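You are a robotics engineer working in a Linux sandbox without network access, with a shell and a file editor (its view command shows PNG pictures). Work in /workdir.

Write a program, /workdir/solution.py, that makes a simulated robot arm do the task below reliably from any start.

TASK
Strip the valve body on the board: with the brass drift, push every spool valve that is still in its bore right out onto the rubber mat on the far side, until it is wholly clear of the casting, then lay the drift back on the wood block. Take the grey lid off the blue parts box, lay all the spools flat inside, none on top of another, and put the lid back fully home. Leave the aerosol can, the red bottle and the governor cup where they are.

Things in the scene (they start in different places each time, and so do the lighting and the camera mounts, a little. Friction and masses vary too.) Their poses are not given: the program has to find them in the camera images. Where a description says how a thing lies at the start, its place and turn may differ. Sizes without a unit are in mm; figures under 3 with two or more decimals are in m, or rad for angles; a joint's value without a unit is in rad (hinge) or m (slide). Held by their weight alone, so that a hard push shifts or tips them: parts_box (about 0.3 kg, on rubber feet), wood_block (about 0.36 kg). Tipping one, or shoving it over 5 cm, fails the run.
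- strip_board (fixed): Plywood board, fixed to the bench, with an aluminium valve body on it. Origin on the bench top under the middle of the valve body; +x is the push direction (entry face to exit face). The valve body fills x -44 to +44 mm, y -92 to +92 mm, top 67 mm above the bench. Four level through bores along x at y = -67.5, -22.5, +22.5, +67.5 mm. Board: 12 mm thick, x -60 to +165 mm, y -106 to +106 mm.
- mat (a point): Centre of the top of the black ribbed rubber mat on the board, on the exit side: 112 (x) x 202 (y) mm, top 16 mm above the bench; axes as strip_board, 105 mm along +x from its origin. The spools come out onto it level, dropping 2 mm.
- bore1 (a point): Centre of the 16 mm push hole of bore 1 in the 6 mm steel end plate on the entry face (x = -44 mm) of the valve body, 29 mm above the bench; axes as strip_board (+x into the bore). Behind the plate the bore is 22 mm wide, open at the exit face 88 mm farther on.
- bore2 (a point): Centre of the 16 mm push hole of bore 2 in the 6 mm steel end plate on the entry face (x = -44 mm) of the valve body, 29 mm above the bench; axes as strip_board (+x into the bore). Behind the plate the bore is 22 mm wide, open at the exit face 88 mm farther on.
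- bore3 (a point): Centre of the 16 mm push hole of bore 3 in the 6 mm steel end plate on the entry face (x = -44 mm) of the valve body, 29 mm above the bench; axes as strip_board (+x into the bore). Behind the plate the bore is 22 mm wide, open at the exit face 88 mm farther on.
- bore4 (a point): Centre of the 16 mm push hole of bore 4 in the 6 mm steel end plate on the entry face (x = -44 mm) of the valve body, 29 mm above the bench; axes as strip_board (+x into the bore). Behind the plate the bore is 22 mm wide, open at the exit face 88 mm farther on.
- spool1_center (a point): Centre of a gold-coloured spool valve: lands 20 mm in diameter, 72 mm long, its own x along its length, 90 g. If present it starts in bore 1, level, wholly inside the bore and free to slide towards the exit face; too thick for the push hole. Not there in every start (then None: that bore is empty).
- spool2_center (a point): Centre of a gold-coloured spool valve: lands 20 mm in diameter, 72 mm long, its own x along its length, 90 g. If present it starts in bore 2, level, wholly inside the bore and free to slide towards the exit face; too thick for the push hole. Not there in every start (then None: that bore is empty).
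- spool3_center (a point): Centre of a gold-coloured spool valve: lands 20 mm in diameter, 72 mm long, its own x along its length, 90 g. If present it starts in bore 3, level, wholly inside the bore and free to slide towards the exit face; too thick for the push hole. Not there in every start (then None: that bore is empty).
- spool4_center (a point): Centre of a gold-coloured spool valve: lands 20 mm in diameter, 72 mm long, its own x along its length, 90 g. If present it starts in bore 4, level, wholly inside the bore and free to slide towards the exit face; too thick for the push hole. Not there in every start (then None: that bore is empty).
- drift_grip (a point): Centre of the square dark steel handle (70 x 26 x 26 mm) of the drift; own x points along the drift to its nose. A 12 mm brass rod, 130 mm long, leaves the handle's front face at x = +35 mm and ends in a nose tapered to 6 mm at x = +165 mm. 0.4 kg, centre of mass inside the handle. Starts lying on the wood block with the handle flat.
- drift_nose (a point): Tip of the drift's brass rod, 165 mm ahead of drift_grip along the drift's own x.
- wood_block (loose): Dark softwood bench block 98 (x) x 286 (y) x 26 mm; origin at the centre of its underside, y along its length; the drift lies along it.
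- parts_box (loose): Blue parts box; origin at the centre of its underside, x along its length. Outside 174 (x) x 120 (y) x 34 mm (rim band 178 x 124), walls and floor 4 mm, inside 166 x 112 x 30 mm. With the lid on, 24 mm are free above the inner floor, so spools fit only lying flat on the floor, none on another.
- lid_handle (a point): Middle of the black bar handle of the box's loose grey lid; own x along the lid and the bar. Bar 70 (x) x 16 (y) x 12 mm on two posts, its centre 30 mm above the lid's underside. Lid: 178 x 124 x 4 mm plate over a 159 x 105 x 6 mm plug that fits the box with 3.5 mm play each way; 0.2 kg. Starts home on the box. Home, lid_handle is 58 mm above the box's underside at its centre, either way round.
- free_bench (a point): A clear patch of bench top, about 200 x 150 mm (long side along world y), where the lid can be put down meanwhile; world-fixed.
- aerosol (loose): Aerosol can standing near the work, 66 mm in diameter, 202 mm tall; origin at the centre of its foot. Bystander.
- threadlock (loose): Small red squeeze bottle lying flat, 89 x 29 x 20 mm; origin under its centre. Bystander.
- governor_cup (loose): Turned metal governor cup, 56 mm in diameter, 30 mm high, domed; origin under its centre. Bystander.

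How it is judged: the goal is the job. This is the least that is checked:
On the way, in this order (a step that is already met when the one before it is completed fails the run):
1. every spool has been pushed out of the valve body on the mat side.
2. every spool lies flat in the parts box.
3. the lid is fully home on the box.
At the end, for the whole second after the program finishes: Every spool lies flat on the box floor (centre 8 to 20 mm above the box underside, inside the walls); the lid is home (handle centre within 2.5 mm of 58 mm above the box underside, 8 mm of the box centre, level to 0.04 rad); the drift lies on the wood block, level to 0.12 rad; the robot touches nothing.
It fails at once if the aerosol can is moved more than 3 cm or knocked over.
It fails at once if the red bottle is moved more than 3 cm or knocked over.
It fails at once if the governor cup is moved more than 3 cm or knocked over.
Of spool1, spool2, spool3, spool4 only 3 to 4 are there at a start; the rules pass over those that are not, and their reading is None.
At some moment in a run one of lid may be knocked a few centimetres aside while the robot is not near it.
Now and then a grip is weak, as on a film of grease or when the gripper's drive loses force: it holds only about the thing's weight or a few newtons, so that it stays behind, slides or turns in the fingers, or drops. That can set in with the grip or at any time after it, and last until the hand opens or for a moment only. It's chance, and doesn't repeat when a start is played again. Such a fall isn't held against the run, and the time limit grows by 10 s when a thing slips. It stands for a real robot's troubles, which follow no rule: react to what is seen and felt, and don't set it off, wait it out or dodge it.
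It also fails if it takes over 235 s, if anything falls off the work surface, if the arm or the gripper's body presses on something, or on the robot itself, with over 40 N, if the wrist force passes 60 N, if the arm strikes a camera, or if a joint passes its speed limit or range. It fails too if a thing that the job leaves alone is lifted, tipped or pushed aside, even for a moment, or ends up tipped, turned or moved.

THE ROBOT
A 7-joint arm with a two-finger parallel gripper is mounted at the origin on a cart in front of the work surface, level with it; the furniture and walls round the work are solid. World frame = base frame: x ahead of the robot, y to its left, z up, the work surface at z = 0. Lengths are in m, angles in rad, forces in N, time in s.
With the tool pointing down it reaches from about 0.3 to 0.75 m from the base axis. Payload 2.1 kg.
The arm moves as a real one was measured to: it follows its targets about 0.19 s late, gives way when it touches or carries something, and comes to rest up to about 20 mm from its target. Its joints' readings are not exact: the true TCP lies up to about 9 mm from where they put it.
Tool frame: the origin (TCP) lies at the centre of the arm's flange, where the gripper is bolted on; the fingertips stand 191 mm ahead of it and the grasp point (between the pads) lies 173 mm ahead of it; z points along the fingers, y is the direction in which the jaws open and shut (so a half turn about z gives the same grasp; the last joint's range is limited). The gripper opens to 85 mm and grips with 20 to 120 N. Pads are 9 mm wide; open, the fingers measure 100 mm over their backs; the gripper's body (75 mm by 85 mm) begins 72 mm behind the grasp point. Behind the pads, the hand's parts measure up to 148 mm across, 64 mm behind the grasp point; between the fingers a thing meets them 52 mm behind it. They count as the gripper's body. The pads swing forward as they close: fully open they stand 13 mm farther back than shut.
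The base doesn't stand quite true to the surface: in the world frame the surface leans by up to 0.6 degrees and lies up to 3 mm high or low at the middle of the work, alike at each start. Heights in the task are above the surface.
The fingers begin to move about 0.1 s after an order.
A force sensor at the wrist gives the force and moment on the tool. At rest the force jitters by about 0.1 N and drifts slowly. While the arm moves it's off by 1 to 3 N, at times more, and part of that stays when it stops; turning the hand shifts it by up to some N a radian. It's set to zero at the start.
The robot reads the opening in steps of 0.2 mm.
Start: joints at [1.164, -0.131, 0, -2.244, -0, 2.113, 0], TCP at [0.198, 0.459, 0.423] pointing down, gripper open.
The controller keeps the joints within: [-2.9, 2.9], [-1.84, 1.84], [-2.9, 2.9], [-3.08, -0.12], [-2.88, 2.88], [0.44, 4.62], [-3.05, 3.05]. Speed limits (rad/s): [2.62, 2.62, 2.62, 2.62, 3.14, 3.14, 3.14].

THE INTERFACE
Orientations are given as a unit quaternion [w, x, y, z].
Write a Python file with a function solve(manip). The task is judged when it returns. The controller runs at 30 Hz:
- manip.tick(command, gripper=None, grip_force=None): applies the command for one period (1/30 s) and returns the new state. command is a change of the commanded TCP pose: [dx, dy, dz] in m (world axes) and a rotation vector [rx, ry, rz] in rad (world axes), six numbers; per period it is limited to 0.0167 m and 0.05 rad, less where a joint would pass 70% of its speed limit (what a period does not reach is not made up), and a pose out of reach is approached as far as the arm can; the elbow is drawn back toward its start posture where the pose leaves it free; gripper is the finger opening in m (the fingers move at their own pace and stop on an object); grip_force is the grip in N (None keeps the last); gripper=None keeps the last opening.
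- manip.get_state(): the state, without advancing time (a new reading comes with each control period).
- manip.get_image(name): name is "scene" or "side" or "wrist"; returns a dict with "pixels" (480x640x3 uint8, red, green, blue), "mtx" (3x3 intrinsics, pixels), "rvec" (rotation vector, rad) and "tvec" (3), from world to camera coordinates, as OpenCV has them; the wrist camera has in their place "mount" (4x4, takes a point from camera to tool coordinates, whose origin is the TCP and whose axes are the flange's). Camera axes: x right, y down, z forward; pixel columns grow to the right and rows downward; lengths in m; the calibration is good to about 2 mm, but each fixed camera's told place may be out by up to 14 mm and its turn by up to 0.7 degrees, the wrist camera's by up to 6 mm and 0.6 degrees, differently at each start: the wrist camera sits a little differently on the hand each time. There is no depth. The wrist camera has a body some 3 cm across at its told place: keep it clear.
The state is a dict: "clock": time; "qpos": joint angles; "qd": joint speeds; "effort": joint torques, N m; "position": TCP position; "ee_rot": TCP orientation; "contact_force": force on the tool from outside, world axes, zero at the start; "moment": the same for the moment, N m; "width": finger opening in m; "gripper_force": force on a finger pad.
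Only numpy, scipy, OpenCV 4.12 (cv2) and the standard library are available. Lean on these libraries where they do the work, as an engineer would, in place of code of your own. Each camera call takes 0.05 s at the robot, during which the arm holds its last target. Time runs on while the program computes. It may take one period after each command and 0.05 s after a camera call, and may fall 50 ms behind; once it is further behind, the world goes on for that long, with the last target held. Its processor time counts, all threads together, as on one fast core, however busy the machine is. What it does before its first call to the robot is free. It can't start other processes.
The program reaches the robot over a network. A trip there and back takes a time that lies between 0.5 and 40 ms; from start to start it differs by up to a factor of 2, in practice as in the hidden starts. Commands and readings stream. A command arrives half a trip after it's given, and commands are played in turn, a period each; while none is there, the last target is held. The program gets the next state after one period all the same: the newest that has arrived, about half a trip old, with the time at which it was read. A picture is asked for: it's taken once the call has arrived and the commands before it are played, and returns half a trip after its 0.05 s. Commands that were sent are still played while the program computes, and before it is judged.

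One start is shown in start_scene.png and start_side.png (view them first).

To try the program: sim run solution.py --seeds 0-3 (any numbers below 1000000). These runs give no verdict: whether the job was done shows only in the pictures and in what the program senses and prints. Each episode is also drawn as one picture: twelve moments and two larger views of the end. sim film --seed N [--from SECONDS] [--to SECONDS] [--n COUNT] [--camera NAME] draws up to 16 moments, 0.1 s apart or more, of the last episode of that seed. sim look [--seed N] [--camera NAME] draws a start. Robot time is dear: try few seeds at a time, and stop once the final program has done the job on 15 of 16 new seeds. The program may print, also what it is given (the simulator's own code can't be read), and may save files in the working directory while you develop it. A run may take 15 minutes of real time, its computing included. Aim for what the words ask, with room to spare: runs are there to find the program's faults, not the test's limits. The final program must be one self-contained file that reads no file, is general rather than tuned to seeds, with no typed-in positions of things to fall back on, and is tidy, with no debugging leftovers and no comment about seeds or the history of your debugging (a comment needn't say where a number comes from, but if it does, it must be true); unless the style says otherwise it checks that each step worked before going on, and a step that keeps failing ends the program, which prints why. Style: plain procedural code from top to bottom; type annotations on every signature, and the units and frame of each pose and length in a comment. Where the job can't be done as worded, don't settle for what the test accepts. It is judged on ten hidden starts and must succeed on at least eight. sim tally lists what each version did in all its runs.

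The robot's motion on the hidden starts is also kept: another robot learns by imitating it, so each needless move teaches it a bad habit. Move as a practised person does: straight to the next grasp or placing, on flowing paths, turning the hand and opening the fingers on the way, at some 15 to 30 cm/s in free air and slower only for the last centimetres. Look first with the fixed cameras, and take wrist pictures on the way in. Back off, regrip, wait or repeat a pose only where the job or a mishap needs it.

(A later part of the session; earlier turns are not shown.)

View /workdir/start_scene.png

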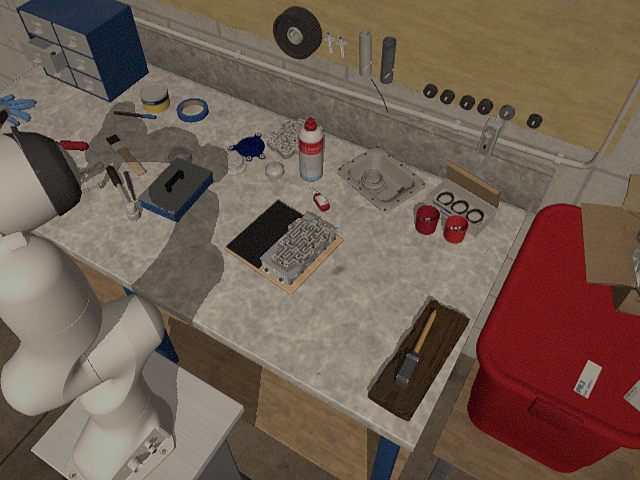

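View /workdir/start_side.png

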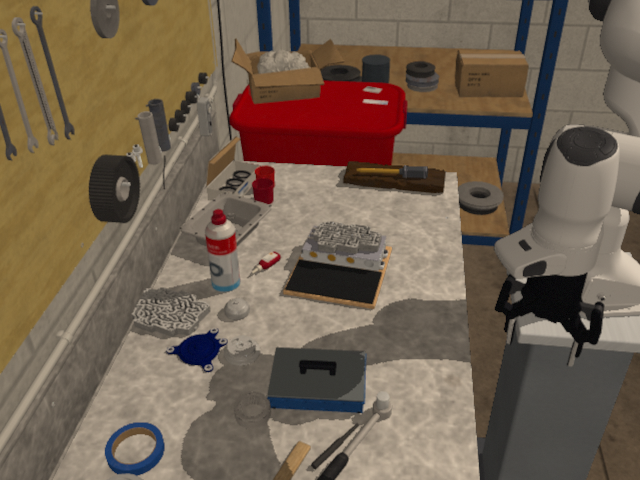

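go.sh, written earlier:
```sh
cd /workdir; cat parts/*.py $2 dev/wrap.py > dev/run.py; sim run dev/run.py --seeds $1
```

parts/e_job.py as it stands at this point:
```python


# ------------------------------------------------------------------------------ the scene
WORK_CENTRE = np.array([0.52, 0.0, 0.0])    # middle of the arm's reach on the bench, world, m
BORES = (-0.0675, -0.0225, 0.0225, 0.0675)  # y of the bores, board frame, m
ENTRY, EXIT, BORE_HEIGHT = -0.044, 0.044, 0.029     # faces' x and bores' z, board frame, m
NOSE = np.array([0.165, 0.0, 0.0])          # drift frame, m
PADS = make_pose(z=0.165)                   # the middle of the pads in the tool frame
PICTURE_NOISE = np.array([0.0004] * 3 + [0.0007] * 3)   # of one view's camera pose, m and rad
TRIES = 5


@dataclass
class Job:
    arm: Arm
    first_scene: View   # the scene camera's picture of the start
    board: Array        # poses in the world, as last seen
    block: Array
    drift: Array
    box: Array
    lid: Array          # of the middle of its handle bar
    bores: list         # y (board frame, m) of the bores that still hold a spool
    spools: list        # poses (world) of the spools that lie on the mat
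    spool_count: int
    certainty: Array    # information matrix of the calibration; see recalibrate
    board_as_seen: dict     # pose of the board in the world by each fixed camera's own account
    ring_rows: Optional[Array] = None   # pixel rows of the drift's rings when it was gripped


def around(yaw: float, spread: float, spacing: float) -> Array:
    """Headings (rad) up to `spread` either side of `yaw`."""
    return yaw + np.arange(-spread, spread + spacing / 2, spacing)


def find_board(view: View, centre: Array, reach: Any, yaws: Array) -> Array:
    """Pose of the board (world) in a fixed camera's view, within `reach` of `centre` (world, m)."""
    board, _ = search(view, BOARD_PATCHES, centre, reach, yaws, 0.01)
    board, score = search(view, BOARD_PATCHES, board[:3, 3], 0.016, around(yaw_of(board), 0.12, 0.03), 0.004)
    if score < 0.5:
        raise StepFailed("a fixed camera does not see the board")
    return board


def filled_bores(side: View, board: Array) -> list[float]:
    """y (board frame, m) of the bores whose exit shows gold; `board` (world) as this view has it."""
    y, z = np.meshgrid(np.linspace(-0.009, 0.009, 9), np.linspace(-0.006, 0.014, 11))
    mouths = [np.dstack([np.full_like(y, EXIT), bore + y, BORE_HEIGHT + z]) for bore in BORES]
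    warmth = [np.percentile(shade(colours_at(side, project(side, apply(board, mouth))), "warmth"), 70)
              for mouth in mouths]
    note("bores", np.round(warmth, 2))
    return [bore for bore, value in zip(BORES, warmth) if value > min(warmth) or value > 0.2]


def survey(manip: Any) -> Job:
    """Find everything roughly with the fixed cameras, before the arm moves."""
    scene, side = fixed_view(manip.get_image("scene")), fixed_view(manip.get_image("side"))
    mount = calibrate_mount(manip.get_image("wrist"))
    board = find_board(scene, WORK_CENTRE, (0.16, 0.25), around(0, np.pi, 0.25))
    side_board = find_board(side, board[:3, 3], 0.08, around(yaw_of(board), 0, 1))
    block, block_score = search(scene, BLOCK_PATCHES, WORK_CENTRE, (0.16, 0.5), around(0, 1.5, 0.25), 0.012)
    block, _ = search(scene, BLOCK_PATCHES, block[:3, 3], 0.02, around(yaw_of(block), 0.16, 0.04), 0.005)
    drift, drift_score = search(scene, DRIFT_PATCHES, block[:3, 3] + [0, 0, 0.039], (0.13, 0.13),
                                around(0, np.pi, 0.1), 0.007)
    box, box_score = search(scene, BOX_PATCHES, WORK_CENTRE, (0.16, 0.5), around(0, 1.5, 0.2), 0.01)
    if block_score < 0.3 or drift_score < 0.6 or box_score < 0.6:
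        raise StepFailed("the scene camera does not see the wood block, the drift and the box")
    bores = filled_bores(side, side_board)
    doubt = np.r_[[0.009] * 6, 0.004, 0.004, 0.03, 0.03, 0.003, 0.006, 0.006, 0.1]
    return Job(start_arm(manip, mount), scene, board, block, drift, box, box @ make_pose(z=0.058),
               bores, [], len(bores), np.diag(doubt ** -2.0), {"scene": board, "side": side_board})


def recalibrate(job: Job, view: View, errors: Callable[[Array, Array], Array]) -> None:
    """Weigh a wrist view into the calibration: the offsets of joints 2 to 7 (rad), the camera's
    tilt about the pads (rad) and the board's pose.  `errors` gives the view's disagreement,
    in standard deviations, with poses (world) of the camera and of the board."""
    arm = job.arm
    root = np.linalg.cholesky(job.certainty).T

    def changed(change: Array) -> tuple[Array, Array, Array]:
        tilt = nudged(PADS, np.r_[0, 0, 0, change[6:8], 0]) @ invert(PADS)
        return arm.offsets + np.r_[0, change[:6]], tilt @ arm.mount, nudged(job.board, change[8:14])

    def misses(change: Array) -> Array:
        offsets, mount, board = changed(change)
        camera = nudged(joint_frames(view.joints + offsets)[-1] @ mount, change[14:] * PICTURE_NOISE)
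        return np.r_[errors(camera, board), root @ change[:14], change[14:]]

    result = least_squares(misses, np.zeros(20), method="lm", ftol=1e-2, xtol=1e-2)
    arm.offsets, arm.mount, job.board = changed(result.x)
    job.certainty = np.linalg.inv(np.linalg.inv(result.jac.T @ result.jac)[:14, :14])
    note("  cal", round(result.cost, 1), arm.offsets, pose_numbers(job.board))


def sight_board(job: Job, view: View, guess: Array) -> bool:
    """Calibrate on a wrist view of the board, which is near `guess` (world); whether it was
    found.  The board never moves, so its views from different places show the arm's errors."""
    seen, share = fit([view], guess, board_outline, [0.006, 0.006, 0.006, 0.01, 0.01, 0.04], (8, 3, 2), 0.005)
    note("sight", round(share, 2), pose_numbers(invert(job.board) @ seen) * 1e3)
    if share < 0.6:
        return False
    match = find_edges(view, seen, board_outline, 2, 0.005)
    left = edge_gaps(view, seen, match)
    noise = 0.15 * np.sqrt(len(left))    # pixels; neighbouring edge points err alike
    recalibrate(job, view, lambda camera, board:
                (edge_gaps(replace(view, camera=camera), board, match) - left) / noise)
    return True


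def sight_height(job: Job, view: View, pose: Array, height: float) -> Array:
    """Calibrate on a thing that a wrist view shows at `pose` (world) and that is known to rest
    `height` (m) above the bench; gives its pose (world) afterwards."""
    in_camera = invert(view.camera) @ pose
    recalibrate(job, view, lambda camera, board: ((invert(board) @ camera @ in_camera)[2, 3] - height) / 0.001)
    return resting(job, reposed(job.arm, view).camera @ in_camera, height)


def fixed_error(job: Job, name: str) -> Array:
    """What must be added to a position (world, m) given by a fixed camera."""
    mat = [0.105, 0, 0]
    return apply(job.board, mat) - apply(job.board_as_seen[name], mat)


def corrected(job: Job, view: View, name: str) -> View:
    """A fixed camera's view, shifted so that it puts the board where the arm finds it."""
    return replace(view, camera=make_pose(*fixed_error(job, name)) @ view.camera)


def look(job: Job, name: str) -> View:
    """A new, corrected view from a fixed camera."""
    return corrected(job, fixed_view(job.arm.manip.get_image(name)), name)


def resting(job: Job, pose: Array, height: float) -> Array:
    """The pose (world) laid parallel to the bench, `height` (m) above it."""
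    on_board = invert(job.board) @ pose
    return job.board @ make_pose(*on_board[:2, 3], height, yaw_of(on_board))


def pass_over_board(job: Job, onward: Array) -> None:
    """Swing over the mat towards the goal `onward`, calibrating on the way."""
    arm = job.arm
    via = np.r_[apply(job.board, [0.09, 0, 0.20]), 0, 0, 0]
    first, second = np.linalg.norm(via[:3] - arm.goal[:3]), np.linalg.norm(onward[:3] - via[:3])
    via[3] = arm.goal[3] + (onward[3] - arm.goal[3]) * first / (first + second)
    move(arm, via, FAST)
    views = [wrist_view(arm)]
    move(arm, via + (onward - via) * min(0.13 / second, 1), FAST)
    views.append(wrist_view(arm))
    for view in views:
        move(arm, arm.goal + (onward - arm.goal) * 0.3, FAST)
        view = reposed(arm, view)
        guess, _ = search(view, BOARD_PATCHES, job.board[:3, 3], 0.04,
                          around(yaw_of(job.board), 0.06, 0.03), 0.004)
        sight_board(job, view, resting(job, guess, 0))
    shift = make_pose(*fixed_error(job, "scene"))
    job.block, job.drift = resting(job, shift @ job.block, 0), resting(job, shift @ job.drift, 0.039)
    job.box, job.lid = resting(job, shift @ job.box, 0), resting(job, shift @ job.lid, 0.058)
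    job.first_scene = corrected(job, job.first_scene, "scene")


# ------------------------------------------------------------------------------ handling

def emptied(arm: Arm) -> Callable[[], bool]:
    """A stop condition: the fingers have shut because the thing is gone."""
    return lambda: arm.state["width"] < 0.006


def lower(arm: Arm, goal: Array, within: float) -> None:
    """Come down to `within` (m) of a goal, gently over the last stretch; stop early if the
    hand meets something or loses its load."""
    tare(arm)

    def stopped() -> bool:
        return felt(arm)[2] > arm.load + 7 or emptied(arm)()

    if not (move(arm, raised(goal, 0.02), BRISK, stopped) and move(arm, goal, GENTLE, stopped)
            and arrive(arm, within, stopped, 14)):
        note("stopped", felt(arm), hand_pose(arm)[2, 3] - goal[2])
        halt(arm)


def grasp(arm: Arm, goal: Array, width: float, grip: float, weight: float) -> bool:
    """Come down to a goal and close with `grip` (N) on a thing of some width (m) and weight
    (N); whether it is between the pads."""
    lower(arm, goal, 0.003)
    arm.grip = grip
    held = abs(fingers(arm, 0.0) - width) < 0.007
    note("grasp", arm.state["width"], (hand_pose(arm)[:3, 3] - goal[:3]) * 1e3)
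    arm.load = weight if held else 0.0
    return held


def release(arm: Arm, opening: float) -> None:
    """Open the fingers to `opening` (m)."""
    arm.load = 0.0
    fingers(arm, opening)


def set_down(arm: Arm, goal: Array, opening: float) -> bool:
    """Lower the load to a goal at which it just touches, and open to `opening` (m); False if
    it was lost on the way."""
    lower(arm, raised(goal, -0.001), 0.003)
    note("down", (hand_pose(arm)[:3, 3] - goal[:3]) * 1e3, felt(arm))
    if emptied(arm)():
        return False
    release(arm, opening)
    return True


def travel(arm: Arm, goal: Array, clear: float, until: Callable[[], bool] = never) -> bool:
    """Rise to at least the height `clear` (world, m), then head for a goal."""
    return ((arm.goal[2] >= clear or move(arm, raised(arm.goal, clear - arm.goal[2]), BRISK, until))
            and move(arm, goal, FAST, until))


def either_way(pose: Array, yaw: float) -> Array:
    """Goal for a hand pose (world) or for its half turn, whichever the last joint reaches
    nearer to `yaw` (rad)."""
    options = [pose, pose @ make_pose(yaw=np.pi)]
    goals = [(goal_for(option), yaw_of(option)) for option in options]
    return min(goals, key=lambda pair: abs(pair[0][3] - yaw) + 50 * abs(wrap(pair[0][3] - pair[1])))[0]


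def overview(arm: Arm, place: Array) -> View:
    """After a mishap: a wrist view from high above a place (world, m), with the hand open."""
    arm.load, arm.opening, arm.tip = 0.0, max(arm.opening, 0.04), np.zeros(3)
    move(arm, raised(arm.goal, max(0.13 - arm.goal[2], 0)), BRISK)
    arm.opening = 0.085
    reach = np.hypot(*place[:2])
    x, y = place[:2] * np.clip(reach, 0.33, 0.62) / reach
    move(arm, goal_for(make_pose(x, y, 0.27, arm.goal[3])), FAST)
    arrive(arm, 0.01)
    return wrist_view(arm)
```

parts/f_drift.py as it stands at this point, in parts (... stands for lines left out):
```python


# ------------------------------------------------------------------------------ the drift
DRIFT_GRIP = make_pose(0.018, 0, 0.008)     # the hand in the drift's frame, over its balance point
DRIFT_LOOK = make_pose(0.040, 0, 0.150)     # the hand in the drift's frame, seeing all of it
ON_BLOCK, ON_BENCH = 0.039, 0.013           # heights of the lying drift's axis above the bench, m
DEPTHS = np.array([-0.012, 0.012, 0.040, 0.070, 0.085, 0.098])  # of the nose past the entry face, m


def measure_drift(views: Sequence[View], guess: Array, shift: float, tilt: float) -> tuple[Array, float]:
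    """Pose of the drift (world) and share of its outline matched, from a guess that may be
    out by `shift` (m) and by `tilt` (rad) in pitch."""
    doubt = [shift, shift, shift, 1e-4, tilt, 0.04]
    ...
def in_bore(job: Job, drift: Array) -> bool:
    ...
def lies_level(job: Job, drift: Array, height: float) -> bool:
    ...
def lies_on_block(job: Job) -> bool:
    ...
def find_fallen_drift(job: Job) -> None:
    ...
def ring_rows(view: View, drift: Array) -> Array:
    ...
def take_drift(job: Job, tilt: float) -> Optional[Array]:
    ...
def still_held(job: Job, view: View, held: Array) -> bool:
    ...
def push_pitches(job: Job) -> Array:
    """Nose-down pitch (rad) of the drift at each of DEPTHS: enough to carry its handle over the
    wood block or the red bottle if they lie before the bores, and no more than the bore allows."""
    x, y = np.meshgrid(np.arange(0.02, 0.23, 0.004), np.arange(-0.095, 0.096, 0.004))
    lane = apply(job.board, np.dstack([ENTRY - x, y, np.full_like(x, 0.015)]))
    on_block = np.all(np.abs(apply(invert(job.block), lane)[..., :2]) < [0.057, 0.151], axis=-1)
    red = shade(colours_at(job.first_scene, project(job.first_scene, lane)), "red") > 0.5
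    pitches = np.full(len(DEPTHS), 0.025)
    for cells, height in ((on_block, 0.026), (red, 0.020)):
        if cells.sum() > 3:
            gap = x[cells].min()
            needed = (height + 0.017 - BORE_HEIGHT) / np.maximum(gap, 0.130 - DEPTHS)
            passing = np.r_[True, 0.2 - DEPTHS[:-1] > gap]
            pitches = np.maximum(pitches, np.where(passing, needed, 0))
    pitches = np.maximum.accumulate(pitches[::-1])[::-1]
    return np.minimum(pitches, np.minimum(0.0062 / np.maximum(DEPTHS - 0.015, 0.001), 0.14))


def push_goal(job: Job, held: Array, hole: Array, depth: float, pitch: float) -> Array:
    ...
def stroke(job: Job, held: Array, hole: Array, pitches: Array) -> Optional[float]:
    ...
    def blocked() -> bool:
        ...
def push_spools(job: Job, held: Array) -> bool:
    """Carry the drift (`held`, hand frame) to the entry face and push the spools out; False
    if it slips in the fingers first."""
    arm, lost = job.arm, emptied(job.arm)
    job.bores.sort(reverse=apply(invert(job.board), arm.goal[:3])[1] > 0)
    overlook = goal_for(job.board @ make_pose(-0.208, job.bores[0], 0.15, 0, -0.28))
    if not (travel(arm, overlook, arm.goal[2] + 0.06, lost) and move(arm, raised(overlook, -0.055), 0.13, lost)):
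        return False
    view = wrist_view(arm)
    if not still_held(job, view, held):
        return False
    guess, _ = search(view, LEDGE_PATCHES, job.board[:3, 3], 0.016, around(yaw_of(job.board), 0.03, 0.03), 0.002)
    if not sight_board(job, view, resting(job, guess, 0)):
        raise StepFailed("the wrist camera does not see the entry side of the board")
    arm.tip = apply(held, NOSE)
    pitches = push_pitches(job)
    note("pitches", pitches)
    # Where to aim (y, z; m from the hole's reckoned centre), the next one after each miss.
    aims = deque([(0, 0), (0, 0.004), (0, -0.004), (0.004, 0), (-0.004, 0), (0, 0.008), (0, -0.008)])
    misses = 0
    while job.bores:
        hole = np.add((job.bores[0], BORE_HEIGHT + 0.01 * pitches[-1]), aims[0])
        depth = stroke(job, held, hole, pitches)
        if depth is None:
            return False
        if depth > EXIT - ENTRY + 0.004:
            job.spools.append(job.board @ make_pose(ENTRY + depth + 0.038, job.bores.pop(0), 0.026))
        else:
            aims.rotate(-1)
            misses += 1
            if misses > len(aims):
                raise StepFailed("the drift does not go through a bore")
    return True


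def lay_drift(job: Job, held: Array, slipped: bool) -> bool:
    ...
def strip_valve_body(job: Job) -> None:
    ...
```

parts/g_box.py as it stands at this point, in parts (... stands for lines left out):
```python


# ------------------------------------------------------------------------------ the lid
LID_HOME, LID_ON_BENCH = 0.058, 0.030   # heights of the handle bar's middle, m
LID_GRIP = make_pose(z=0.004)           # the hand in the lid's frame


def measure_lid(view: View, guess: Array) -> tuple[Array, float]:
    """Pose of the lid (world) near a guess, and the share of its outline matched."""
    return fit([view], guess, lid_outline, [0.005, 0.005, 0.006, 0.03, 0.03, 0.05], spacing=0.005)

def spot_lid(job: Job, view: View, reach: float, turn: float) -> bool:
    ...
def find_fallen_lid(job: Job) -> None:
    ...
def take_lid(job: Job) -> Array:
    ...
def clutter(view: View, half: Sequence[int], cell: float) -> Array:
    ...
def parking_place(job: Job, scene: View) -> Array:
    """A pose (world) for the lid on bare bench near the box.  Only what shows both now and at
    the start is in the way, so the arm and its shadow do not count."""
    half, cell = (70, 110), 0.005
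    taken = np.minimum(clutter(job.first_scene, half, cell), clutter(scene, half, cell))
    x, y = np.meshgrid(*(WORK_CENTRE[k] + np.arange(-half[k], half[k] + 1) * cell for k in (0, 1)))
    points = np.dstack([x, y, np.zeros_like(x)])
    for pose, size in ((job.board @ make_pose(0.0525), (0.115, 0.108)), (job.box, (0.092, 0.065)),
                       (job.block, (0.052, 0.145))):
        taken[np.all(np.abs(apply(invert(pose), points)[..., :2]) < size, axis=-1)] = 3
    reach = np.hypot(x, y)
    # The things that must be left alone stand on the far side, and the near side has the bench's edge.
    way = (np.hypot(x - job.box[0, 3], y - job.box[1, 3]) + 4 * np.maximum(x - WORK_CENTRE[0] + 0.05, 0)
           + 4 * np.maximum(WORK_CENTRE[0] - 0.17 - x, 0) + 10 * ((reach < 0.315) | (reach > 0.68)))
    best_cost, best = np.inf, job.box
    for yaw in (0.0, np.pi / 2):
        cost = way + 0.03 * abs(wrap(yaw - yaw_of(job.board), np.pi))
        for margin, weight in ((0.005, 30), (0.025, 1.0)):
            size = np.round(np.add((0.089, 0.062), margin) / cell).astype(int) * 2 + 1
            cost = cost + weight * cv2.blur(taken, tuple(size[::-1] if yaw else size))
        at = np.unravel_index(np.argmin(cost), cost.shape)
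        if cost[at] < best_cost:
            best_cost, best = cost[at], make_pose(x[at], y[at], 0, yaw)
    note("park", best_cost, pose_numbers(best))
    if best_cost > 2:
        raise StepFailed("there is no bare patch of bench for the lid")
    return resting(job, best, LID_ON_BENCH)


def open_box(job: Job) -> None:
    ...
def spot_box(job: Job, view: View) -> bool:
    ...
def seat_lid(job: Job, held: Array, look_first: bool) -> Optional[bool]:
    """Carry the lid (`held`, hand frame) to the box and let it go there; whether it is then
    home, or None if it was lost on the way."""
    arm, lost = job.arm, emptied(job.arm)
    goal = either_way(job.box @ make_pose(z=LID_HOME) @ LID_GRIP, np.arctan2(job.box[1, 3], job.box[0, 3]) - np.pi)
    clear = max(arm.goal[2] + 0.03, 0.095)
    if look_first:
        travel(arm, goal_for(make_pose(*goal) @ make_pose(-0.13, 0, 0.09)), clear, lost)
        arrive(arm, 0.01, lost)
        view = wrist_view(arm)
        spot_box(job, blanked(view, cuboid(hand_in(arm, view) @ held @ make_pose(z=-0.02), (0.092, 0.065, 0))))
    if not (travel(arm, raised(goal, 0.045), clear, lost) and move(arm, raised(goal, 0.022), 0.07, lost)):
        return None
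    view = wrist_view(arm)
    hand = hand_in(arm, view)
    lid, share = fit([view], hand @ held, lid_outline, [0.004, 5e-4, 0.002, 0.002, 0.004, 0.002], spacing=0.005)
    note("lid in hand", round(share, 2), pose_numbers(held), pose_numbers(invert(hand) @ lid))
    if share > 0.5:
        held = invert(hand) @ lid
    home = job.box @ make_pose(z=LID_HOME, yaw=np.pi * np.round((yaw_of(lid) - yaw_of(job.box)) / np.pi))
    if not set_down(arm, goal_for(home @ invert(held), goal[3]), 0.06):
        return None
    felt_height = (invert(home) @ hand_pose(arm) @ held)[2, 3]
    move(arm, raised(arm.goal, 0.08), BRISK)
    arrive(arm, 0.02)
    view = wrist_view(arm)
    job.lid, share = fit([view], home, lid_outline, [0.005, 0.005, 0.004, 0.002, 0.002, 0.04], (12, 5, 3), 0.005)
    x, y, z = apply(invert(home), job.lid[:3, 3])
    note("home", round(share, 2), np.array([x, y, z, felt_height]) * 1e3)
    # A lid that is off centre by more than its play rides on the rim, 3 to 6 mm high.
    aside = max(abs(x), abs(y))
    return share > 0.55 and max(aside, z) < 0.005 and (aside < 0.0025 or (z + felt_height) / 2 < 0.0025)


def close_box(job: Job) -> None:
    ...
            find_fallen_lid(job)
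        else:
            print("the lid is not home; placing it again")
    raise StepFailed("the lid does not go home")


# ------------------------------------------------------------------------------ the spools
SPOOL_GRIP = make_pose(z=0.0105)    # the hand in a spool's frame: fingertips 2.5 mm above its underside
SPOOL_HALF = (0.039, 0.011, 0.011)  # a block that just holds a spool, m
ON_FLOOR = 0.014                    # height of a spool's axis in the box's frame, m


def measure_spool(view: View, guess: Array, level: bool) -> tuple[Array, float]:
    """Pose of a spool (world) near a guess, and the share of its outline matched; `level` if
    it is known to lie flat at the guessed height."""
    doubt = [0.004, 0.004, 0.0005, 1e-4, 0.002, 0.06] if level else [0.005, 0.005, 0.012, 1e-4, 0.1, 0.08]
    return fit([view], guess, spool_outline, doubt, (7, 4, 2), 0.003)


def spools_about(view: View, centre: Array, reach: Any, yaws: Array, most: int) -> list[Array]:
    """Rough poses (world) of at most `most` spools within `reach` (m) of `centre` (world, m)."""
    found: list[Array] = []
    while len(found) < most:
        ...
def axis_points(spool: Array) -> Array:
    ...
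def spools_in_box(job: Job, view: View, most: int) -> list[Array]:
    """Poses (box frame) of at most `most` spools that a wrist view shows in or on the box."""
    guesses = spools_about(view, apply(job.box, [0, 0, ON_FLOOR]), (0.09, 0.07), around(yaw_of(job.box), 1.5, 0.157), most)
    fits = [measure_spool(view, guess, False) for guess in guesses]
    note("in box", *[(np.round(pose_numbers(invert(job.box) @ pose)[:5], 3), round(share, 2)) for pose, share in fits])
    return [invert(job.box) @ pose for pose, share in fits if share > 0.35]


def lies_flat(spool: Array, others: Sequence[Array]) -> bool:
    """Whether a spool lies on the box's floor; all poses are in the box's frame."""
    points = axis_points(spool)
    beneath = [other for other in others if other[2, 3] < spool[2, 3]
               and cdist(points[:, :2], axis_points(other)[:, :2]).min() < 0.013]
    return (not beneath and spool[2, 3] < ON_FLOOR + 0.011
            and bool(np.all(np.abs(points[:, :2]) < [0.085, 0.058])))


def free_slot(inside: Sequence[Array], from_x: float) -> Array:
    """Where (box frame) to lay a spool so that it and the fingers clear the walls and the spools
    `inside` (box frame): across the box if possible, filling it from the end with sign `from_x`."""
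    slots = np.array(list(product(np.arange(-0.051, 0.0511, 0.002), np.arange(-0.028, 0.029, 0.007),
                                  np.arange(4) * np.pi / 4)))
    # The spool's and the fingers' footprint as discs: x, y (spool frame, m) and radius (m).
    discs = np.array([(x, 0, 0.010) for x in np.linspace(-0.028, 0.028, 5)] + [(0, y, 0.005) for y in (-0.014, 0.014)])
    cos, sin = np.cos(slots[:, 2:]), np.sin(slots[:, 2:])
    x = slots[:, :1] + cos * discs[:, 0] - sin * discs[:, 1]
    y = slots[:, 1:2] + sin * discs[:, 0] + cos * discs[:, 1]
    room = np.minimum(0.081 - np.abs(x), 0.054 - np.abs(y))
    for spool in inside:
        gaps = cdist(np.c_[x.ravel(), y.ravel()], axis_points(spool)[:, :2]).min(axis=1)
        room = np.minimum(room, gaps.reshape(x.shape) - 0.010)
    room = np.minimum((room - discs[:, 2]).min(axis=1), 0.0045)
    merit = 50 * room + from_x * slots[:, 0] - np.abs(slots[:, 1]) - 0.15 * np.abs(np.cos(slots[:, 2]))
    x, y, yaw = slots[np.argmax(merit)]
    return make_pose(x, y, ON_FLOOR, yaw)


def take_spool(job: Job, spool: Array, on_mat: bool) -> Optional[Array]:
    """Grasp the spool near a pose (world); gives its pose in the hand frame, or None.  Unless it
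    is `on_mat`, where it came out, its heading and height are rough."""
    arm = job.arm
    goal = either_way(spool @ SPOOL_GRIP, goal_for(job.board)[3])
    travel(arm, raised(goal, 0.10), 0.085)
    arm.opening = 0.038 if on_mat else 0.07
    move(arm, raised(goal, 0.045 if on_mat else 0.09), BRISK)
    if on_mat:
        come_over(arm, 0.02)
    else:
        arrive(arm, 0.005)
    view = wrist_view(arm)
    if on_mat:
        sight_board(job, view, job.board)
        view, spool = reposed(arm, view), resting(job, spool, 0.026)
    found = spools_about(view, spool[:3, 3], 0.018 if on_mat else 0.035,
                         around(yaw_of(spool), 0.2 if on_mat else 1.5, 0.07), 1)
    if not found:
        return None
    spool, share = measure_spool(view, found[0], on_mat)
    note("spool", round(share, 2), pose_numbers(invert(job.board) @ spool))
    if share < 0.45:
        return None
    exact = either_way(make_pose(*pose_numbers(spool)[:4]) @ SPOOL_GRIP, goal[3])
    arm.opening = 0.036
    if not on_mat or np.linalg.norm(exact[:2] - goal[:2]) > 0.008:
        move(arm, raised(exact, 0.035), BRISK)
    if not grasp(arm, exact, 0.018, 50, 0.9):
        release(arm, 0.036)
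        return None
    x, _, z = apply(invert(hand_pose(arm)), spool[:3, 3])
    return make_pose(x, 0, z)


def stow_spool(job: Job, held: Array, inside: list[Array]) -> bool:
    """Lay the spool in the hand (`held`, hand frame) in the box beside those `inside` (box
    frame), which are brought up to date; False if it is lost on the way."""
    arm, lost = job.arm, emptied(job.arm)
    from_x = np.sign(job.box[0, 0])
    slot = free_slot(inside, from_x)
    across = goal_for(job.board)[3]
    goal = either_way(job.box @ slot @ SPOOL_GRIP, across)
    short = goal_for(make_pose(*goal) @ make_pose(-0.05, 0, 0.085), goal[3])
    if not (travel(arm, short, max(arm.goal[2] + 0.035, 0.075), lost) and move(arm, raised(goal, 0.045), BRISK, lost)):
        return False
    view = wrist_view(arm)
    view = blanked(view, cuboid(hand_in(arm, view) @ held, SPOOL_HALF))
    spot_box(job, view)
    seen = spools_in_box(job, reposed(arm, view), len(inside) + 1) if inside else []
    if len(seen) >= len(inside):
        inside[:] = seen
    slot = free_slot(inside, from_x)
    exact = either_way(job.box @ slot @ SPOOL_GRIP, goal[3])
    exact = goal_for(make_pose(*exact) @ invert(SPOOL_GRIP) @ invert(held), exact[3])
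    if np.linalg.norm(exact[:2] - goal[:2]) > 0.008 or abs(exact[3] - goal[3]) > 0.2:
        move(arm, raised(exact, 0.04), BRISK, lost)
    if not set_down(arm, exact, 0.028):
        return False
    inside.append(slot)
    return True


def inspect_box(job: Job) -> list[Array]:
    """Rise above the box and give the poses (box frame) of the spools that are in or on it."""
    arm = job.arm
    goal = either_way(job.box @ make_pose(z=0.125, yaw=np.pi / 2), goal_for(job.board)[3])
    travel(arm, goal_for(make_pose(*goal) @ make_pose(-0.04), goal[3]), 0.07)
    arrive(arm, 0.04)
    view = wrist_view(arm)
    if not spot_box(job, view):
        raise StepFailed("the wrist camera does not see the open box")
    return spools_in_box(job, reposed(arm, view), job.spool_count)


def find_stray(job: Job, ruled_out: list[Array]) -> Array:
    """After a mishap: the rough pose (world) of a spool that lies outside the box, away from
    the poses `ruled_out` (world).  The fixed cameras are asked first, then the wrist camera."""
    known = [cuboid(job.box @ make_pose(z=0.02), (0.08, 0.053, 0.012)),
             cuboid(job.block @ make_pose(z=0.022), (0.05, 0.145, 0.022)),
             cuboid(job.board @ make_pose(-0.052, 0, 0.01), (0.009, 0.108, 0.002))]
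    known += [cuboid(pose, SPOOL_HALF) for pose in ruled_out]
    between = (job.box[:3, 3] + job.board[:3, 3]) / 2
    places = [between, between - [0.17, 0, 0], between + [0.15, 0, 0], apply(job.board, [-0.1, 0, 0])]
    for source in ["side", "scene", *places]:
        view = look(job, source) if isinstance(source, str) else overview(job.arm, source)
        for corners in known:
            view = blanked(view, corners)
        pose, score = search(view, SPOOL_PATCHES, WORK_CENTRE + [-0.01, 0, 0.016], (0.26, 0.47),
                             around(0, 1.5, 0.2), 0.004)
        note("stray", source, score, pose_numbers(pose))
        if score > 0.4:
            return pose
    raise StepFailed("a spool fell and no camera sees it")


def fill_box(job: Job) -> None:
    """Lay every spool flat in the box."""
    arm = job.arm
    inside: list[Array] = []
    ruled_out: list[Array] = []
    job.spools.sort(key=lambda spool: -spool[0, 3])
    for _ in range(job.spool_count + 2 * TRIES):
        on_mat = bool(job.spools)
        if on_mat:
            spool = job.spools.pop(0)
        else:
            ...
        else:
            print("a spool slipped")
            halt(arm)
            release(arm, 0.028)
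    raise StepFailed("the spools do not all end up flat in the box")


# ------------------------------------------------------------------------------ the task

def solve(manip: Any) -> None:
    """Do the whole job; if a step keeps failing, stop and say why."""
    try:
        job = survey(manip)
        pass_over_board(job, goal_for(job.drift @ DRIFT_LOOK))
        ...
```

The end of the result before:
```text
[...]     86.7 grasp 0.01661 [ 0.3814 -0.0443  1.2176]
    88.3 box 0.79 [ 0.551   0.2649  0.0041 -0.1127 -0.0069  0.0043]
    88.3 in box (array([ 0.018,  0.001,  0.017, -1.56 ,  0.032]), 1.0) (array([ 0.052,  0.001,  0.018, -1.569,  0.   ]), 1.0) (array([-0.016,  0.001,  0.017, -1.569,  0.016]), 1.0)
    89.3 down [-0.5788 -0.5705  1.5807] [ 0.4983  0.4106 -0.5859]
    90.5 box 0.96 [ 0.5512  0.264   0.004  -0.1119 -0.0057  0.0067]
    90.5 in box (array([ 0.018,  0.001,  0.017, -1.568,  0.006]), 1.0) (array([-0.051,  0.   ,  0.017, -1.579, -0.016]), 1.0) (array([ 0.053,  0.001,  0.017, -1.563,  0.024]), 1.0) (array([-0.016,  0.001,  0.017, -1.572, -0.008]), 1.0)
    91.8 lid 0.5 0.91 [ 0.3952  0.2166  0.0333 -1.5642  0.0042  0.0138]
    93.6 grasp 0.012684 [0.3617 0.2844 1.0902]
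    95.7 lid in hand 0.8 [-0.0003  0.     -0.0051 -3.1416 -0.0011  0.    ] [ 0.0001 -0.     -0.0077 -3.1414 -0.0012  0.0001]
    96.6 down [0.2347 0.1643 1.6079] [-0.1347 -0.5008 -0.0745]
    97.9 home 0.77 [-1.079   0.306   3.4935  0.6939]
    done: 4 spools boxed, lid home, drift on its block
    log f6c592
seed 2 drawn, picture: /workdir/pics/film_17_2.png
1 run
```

```bash
cd /workdir; export OPENBLAS_NUM_THREADS=1; python3 - <<'E'
exec(open('dev/ed.py').read())
ed('e_job.py',"    first_scene: View   # the scene camera's picture of the start\n","    first_views: dict   # each fixed camera's view of the start\n",
'return Job(start_arm(manip, mount), scene, board, block, drift, box, box @ make_pose(z=0.058),\n               bores,',
'return Job(start_arm(manip, mount), {"scene": scene, "side": side}, board, block, drift, box,\n               box @ make_pose(z=LID_HOME), bores,',
'len(bores), np.diag(doubt ** -2.0), {"scene"','len(bores), np.diag(doubt ** -2.0),\n               {"scene"',
'resting(job, shift @ job.drift, 0.039)','resting(job, shift @ job.drift, ON_BLOCK)','resting(job, shift @ job.lid, 0.058)','resting(job, shift @ job.lid, LID_HOME)',
'[0, 0, 0.039]','[0, 0, ON_BLOCK]',
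'    job.first_scene = corrected(job, job.first_scene, "scene")\n','    job.first_views = {name: corrected(job, view, name) for name, view in job.first_views.items()}\n',
'PADS = ','''ON_BLOCK, ON_BENCH = 0.039, 0.013           # heights of the lying drift's axis above the bench, m
LID_HOME, LID_ON_BENCH = 0.058, 0.030       # heights of the middle of the lid's bar above the bench, m
ON_MAT, ON_FLOOR = 0.026, 0.014             # heights of a spool's axis above the bench, m
PADS = ''')
ed('f_drift.py',"ON_BLOCK, ON_BENCH = 0.039, 0.013           # heights of the lying drift's axis above the bench, m\n","",
'''    red = shade(colours_at(job.first_scene, project(job.first_scene, lane)), "red") > 0.5''','''    scene = job.first_views["scene"]
    red = shade(colours_at(scene, project(scene, lane)), "red") > 0.5''','job.bores.pop(0), 0.026)','job.bores.pop(0), ON_MAT)')
ed('g_box.py',"LID_HOME, LID_ON_BENCH = 0.058, 0.030   # heights of the handle bar's middle, m\n","",
'clutter(job.first_scene,','clutter(job.first_views["scene"],',
"    return share > 0.55 and max(aside, z) < 0.005 and (aside < 0.0025 or (z + felt_height) / 2 < 0.0025)",
"    return share > 0.55 and z < 0.0065 and aside < (0.005 if felt_height < 0.003 else 0.0025)",
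('SPOOL_GRIP = make','def measure_spool'),'''SPOOL_HALF = (0.039, 0.011, 0.011)  # a block that just holds a spool, m
# The hand in a spool's frame, fingertips 2.5 mm above its underside: gripping its middle, or its ends.
SIDE_GRIP, END_GRIP = make_pose(z=0.0105), make_pose(z=0.0025, yaw=np.pi / 2)
# Ways to take a spool, best first: the grip, the opening before it and the width gripped (m).
SPOOL_GRIPS = [(SIDE_GRIP, 0.036, 0.018), (END_GRIP, 0.085, 0.071), (SIDE_GRIP, 0.027, 0.018),
               (END_GRIP, 0.079, 0.071)]


''',
('def lies_flat','def inspect_box'),'''def lies_flat(spool: Array, others: Sequence[Array]) -> bool:
    """Whether a spool lies on the box's floor; all poses are in the box's frame."""
    points = axis_points(spool)
    beneath = [other for other in others if other[2, 3] < spool[2, 3] - 0.004
               and cdist(points[:, :2], axis_points(other)[:, :2]).min() < 0.018]
    return (not beneath and spool[2, 3] < ON_FLOOR + 0.009
            and bool(np.all(np.abs(points[:, :2]) < [0.085, 0.058])))


def room_about(job: Job, points: Array, inside: Sequence[Array]) -> Array:
    """Level distance (m, negative within) from world points (m) to the nearest higher thing: the
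    box's walls, the spools `inside` it (box frame), those on the mat, the board or the casting."""
    # Each thing is the pose (world) of the middle of its top, and its half length and width (m).
    things = [(job.box @ make_pose(side * 0.086, 0, 0.034), (0.005, 0.062)) for side in (-1, 1)]
    things += [(job.box @ make_pose(0, side * 0.059, 0.034), (0.089, 0.005)) for side in (-1, 1)]
    things += [(job.board @ make_pose(0.0525, 0, 0.012), (0.1125, 0.106)),
               (job.board @ make_pose(z=0.067), (0.044, 0.092))]
    things += [(spool @ make_pose(z=0.010), (0.036, 0.010))
               for spool in [job.box @ pose for pose in inside] + job.spools]
    room = np.full(points.shape[:-1], 0.05)
    for top, half in things:
        local = apply(invert(top), points)
        beyond = np.abs(local[..., :2]) - half
        gap = np.linalg.norm(np.maximum(beyond, 0), axis=-1) + np.minimum(beyond.max(axis=-1), 0)
        room = np.where(local[..., 2] < 0, np.minimum(room, gap), room)
    return room


def free_slot(job: Job, inside: Sequence[Array], by_ends: bool) -> Array:
    """Where (box frame) to lay a spool so that it and the fingers clear the walls and the spools
    `inside` (box frame): across the box if possible, filling it from the far end."""
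    slots = np.array(list(product(np.arange(-0.051, 0.0511, 0.002), np.arange(-0.028, 0.029, 0.007),
                                  np.arange(4) * np.pi / 4)))
    # The spool's and the fingers' footprint as discs: x, y (spool frame, m) and radius (m).
    discs = np.array([(x, 0, 0.010) for x in np.linspace(-0.028, 0.028, 5)]
                     + [(side * 0.041, 0, 0.005) if by_ends else (0, side * 0.014, 0.005) for side in (-1, 1)])
    cos, sin = np.cos(slots[:, 2:]), np.sin(slots[:, 2:])
    x = slots[:, :1] + cos * discs[:, 0] - sin * discs[:, 1]
    y = slots[:, 1:2] + sin * discs[:, 0] + cos * discs[:, 1]
    room = room_about(job, apply(job.box, np.dstack([x, y, np.full_like(x, 0.006)])), inside)
    room = np.minimum(room, np.minimum(0.081 - np.abs(x), 0.054 - np.abs(y)))
    room = np.minimum((room - discs[:, 2]).min(axis=1), 0.004)
    merit = (50 * room + np.sign(job.box[0, 0]) * slots[:, 0] - np.abs(slots[:, 1])
             - 0.15 * np.abs(np.cos(slots[:, 2])))
    x, y, yaw = slots[np.argmax(merit)]
    return make_pose(x, y, ON_FLOOR, yaw)


def choose_grip(job: Job, spool: Array, inside: Sequence[Array]) -> tuple[Array, float, float]:
    """The first of SPOOL_GRIPS with room for the fingers about a spool (world), or the roomiest."""
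    def room(option: tuple[Array, float, float]) -> float:
        grip, opening, _ = option
        tips = apply(spool @ grip, [(0, side * (opening / 2 + 0.004), -grip[2, 3] - 0.005) for side in (-1, 1)])
        return min(room_about(job, tips, inside).min(), 0.005)

    return max(SPOOL_GRIPS, key=room)


def take_spool(job: Job, spool: Array, on_mat: bool, inside: Sequence[Array]) -> Optional[Array]:
    """Grasp the spool near a pose (world), minding those `inside` the box (box frame); gives its
    pose in the hand frame, or None.  Unless it is `on_mat`, where it came out, its heading and
    height are rough."""
    arm = job.arm
    goal = either_way(resting(job, spool, spool[2, 3]) @ SIDE_GRIP, goal_for(job.board)[3])
    travel(arm, raised(goal, 0.10), 0.085)
    if on_mat:
        arm.opening = 0.038
        move(arm, raised(goal, 0.045), BRISK)
        come_over(arm, 0.02)
        view = wrist_view(arm)
        sight_board(job, view, job.board)
        view, spool = reposed(arm, view), resting(job, spool, ON_MAT)
    else:
        arm.opening = 0.07
        arrive(arm, 0.01)
        view = wrist_view(arm)
        for other in inside:
            view = blanked(view, cuboid(job.box @ other, (0.036, 0.005, 0.001)))
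    found = spools_about(view, spool[:3, 3], 0.018 if on_mat else 0.035,
                         around(yaw_of(spool), 0.2 if on_mat else 1.5, 0.07), 1)
    if not found:
        return None
    spool, share = measure_spool(view, found[0], on_mat)
    note("spool", round(share, 2), pose_numbers(invert(job.board) @ spool))
    if share < 0.45:
        return None
    spool = make_pose(*pose_numbers(spool)[:4])
    grip, arm.opening, width = choose_grip(job, spool, inside)
    exact = either_way(spool @ grip, goal[3])
    if not on_mat or np.linalg.norm(exact[:2] - goal[:2]) > 0.008 or abs(exact[3] - goal[3]) > 0.2:
        move(arm, raised(exact, 0.045), BRISK)
        come_over(arm, 0.005)
    opening = arm.opening
    if not grasp(arm, exact, width, 50, 0.9):
        release(arm, opening)
        return None
    x, _, z = apply(invert(hand_pose(arm)), spool[:3, 3])
    return make_pose(x, 0, z, yaw_of(grip))


def stow_spool(job: Job, held: Array, inside: list[Array]) -> bool:
    """Lay the spool in the hand (`held`, hand frame) in the box beside those `inside` (box
    frame), which are brought up to date; False if it is lost on the way."""
    arm, lost = job.arm, emptied(job.arm)
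    by_ends = abs(yaw_of(held)) > 1

    def goal_at(slot: Array, yaw: float) -> Array:
        over = either_way(job.box @ slot @ make_pose(yaw=yaw_of(held)), yaw)
        return goal_for(make_pose(*over) @ make_pose(*-held[:3, 3]), over[3])

    goal = goal_at(free_slot(job, inside, by_ends), goal_for(job.board)[3])
    short = goal_for(make_pose(*goal) @ make_pose(-0.05, 0, 0.085), goal[3])
    if not (travel(arm, short, max(arm.goal[2] + 0.035, 0.075), lost) and move(arm, raised(goal, 0.045), BRISK, lost)):
        return False
    view = wrist_view(arm)
    view = blanked(view, cuboid(hand_in(arm, view) @ held, SPOOL_HALF))
    spot_box(job, view)
    seen = spools_in_box(job, reposed(arm, view), len(inside) + 1) if inside else []
    if len(seen) >= len(inside):
        inside[:] = seen
    slot = free_slot(job, inside, by_ends)
    exact = goal_at(slot, goal[3])
    if np.linalg.norm(exact[:2] - goal[:2]) > 0.008 or abs(exact[3] - goal[3]) > 0.2:
        move(arm, raised(exact, 0.045), BRISK, lost)
    if not set_down(arm, exact, 0.080 if by_ends else 0.028):
        return False
    inside.append(slot)
    return True


''',
('def find_stray','# ------------------------------------------------------------------------------ the task'),'''def find_stray(job: Job, tried: Sequence[Array]) -> Array:
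    """After a mishap: the rough pose (world) of a spool that lies outside the box.  The fixed
    cameras are asked for new gold away from the poses already `tried` (world), then the wrist
    camera goes looking."""
    known = [cuboid(job.box @ make_pose(z=0.02), (0.08, 0.053, 0.012)),
             cuboid(job.drift @ make_pose(0.1), (0.075, 0.012, 0.012))]
    for name, first in job.first_views.items():
        view = look(job, name)
        old_gold = (shade(first.colours, "gold") > 0.3).astype(np.uint8)
        view.colours[cv2.dilate(old_gold, np.ones((3, 3))) > 0] = np.nan
        for corners in known + [cuboid(pose, SPOOL_HALF) for pose in tried]:
            view = blanked(view, corners)
        pose, score = search(view, SPOOL_PATCHES, WORK_CENTRE + [0, 0, 0.016], (0.26, 0.47),
                             around(0, 1.5, 0.2), 0.004)
        note("stray", name, score, pose_numbers(pose))
        if score > 0.4:
            return pose
    between = (job.box[:3, 3] + apply(job.board, [0.1, 0, 0])) / 2
    for place in (between, between - [0.17, 0, 0], between + [0.15, 0, 0], apply(job.board, [-0.1, 0, 0])):
        view = overview(job.arm, place)
        for corners in known:
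            view = blanked(view, corners)
        for guess in spools_about(view, place + [0, 0, 0.016], 0.2, around(0, 1.5, 0.157), 5):
            pose, share = measure_spool(view, guess, False)
            note("stray wrist", share, pose_numbers(pose))
            if share > 0.7:
                return pose
    raise StepFailed("a spool fell and no camera sees it")


def fill_box(job: Job) -> None:
    """Lay every spool flat in the box."""
    arm = job.arm
    inside: list[Array] = []    # poses in the box's frame
    tried: list[Array] = []     # poses in the world
    job.spools.sort(key=lambda spool: -spool[0, 3])
    inspect = False
    for _ in range(job.spool_count + 2 * TRIES):
        askew = []
        if inspect:
            inside = inspect_box(job)
            askew = [pose for pose in inside if not lies_flat(pose, inside)]
        on_mat = bool(job.spools) and not askew
        if askew:
            print("a spool lies askew in the box; laying it again")
            highest = max(askew, key=lambda pose: pose[2, 3])
            inside = [pose for pose in inside if pose is not highest]
            spool = job.box @ highest
        elif on_mat:
            spool = job.spools.pop(0)
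        elif len(inside) < job.spool_count:
            print("a spool is missing; looking for it")
            spool = find_stray(job, tried)
            tried.append(spool)
        else:
            return
        held = take_spool(job, spool, on_mat, inside)
        if held is None:
            inspect = bool(askew)
        elif stow_spool(job, held, inside):
            inspect = not (on_mat and job.spools)
            tried.clear()
        else:
            print("a spool slipped")
            halt(arm)
            release(arm, 0.028)
            inspect = np.linalg.norm(arm.goal[:2] - job.box[:2, 3]) < 0.13
            if on_mat and np.linalg.norm(arm.goal[:2] - spool[:2, 3]) < 0.04:
                job.spools.insert(0, spool)
            tried.clear()
    raise StepFailed("the spools do not all end up flat in the box")


''')
E
cat > dev/h_spool.py <<'E'
# drop spools: list of (nth spool grasp, seconds after the grasp)
DROPS={1:1.15,3:1.7}
_S={'n':0,'t':None,'was':0}
def HOOK(arm,g,f):
    t=arm.state['clock']
    if arm.load==0.9 and _S['was']!=0.9: _S['n']+=1;_S['t']=t
    _S['was']=arm.load
    if arm.load==0.9 and _S['n'] in DROPS and 0<t-_S['t']-DROPS[_S['n']]<0.2:
        return 0.03,f
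    return g,f
E
bash dev/go.sh 3 dev/h_spool.py | grep -v ' cal \|rings'
```

```text
seed 3: ran (68.43 s, 1.31 s of it while the program computed)
  peaks (forces smoothed over 0.04 s; joint_speed as a share of its limit): {'wrist_N': 11.98, 'joint_speed': 0.45}
  printed:
    0 bores [0.88 0.7  0.9  0.97]
    3.9 sight 1.0 [ -7.6917 -12.4353   4.5853   5.1675  -3.071   -7.1002]
    4.2 sight 0.98 [-1.2239  3.6581 -1.1046  1.3639  1.3644  0.7726]
    5.2 drift high 0.9322033898305084 [ 0.4932 -0.4237  0.0393  2.9344 -0.0001 -0.0015]
    5.7 drift low 0.9152542372881356 [-0.3869  0.1562  0.0396  1.1798 -0.0002 -0.    ]
    7.1 grasp 0.021442000000000003 [0.5948 0.0165 1.193 ]
    7.1 held 0.8913043478260869 [-0.019   0.0005 -0.0099 -0.0081 -0.0004  0.    ]
    9.1 sight 0.91 [ 1.683   2.1965 -2.7717  1.0409 -0.3797  0.6387]
    9.1 pitches [0.025 0.025 0.025 0.025 0.025 0.025]
    12.3 push [0.0675 0.0293] 0.0951737030495162 [-0.0953 -1.9499  1.341 ] [ 0.0004  0.0012 -0.0005]
    16.1 push [0.0225 0.0293] 0.09518593577925247 [-0.0781 -0.3333 -0.6119] [-0.      0.0001 -0.0007]
    20.0 push [-0.0225  0.0293] 0.09560050937125081 [-0.9068 -0.8471  0.1922] [-0.0001  0.0004 -0.0006]
    23.8 push [-0.0675  0.0293] 0.09532366390022648 [-0.143  -0.1785 -0.5197] [ 0.0001  0.0008 -0.0003]
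    27.5 down [-0.2929  2.18    1.5046] [-0.8171  0.461  -0.1543]
    28.5 laid 0.8877551020408163 [ 0.001  -0.0011  0.0013 -0.0062 -0.0036  0.    ]
    31.5 lid 0.42 0.97 [ 0.5077  0.2501  0.0622  0.229  -0.0146  0.006 ]
    33.1 grasp 0.012684 [-0.0222  0.5217  1.0525]
    33.1 park 0.25032101770915716 [0.35   0.415  0.     1.5708 0.     0.    ]
    35.9 stopped [-4.9601 -2.6765 12.6095] 0.018029765406055387
    35.9 down [-0.2383 -1.1926 17.0298] [-4.9601 -2.6765 12.6095]
    38.4 sight 0.87 [-0.1711  1.1744 -0.7259 -0.9778 -4.6521  5.0418]
    38.4 spool 0.64 [ 0.0896 -0.0654  0.0258  0.0085  0.0011  0.0002]
    39.7 grasp 0.01661 [1.3369 0.6734 1.4401]
    40.9 box 0.91 [ 0.5103  0.2494  0.0027  0.2275  0.0039 -0.0029]
    41.4 stopped [ 0.4727 -1.514   1.2082] 0.04924505278508605
    41.4 down [ -3.0105 -10.7079  48.2451] [ 0.4727 -1.514   1.2082]
    a spool slipped
    42.3 box 0.82 [0.5101 0.2498 0.0029 0.2277 0.0009 0.0007]
    42.3 in box (array([ 0.041, -0.012,  0.019, -1.55 , -0.02 ]), 1.0)
    43.4 sight 0.96 [-0.0548 -0.1355 -0.7388 -0.5147 -4.2359 -0.5554]
    43.4 spool 0.74 [ 0.0899 -0.0215  0.0259  0.0132  0.0031 -0.0009]
    44.7 grasp 0.01661 [-0.2581 -0.4022  0.9339]
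    45.9 box 0.95 [ 0.5102  0.2491  0.0027  0.2267  0.0008 -0.0004]
    45.9 in box (array([ 0.041, -0.01 ,  0.018, -1.554, -0.044]), 1.0)
    47.0 down [-1.1937 -0.5681  1.2167] [ 0.2778  0.0031 -1.5464]
    48.7 sight 0.94 [-0.1348 -0.1897 -0.4785  0.4511 -4.2394 -2.6021]
    48.7 spool 0.8 [ 0.0903  0.0242  0.0258  0.0159  0.0037 -0.0013]
    50.0 grasp 0.01661 [0.0606 0.0197 1.9052]
    51.2 box 0.89 [ 0.51    0.249   0.0029  0.2266 -0.0043  0.0009]
    51.2 in box (array([ 0.041, -0.01 ,  0.018, -1.543,  0.016]), 0.74) (array([ 0.006, -0.001,  0.018,  1.56 ,  0.035]), 0.76)
    52.4 down [1.6494 1.2131 7.0076] [ 0.1336 -0.5623  3.3363]
    54.1 sight 0.97 [-0.1792 -0.317  -0.6114  1.2938 -5.2834 -7.259 ]
    54.1 spool 0.68 [ 0.0908  0.0696  0.0258  0.0163  0.0043 -0.001 ]
    55.3 grasp 0.01661 [-0.3077  0.1688  1.3275]
    56.5 box 0.92 [ 0.5097  0.2487  0.0027  0.2262 -0.0068  0.0001]
    56.5 in box (array([-0.025, -0.   ,  0.016,  1.568,  0.013]), 0.96) (array([ 0.007, -0.001,  0.016,  1.562,  0.008]), 1.0) (array([ 0.042, -0.01 ,  0.016, -1.551, -0.01 ]), 1.0)
    57.6 down [-0.5804  0.3659  1.4144] [ 0.4295 -0.5241 -1.0893]
    58.8 box 0.94 [ 0.5097  0.2489  0.0027  0.2272 -0.0044  0.0078]
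    58.8 in box (array([ 0.044, -0.014,  0.009, -1.521,  0.089]), 0.74) (array([-0.051,  0.001,  0.018, -1.569, -0.028]), 0.76) (array([-0.013, -0.003,  0.009, -1.572,  0.009]), 0.76) (array([ 0.008, -0.002,  0.012, -1.574,  0.01 ]), 1.0)
    60.3 lid 0.4 0.79 [ 0.2983  0.4089  0.0337 -1.5806 -0.0035 -0.0086]
    62.3 grasp 0.012835000000000001 [ 0.961  -0.2436 -0.5023]
    64.6 lid in hand 0.84 [ 0.0002  0.     -0.0035  3.1416  0.0015  0.    ] [ 0.001  -0.0001 -0.0023 -3.1413  0.0016  0.0016]
    65.6 down [-0.0604  1.4322  2.2303] [-0.3852  0.9008  0.9568]
    67.0 home 0.8 [-0.6725  1.0856  2.2114 -0.9435]
    done: 4 spools boxed, lid home, drift on its block
    log 7b06c1
seed 3 drawn, picture: /workdir/pics/film_18_3.png
1 run
```

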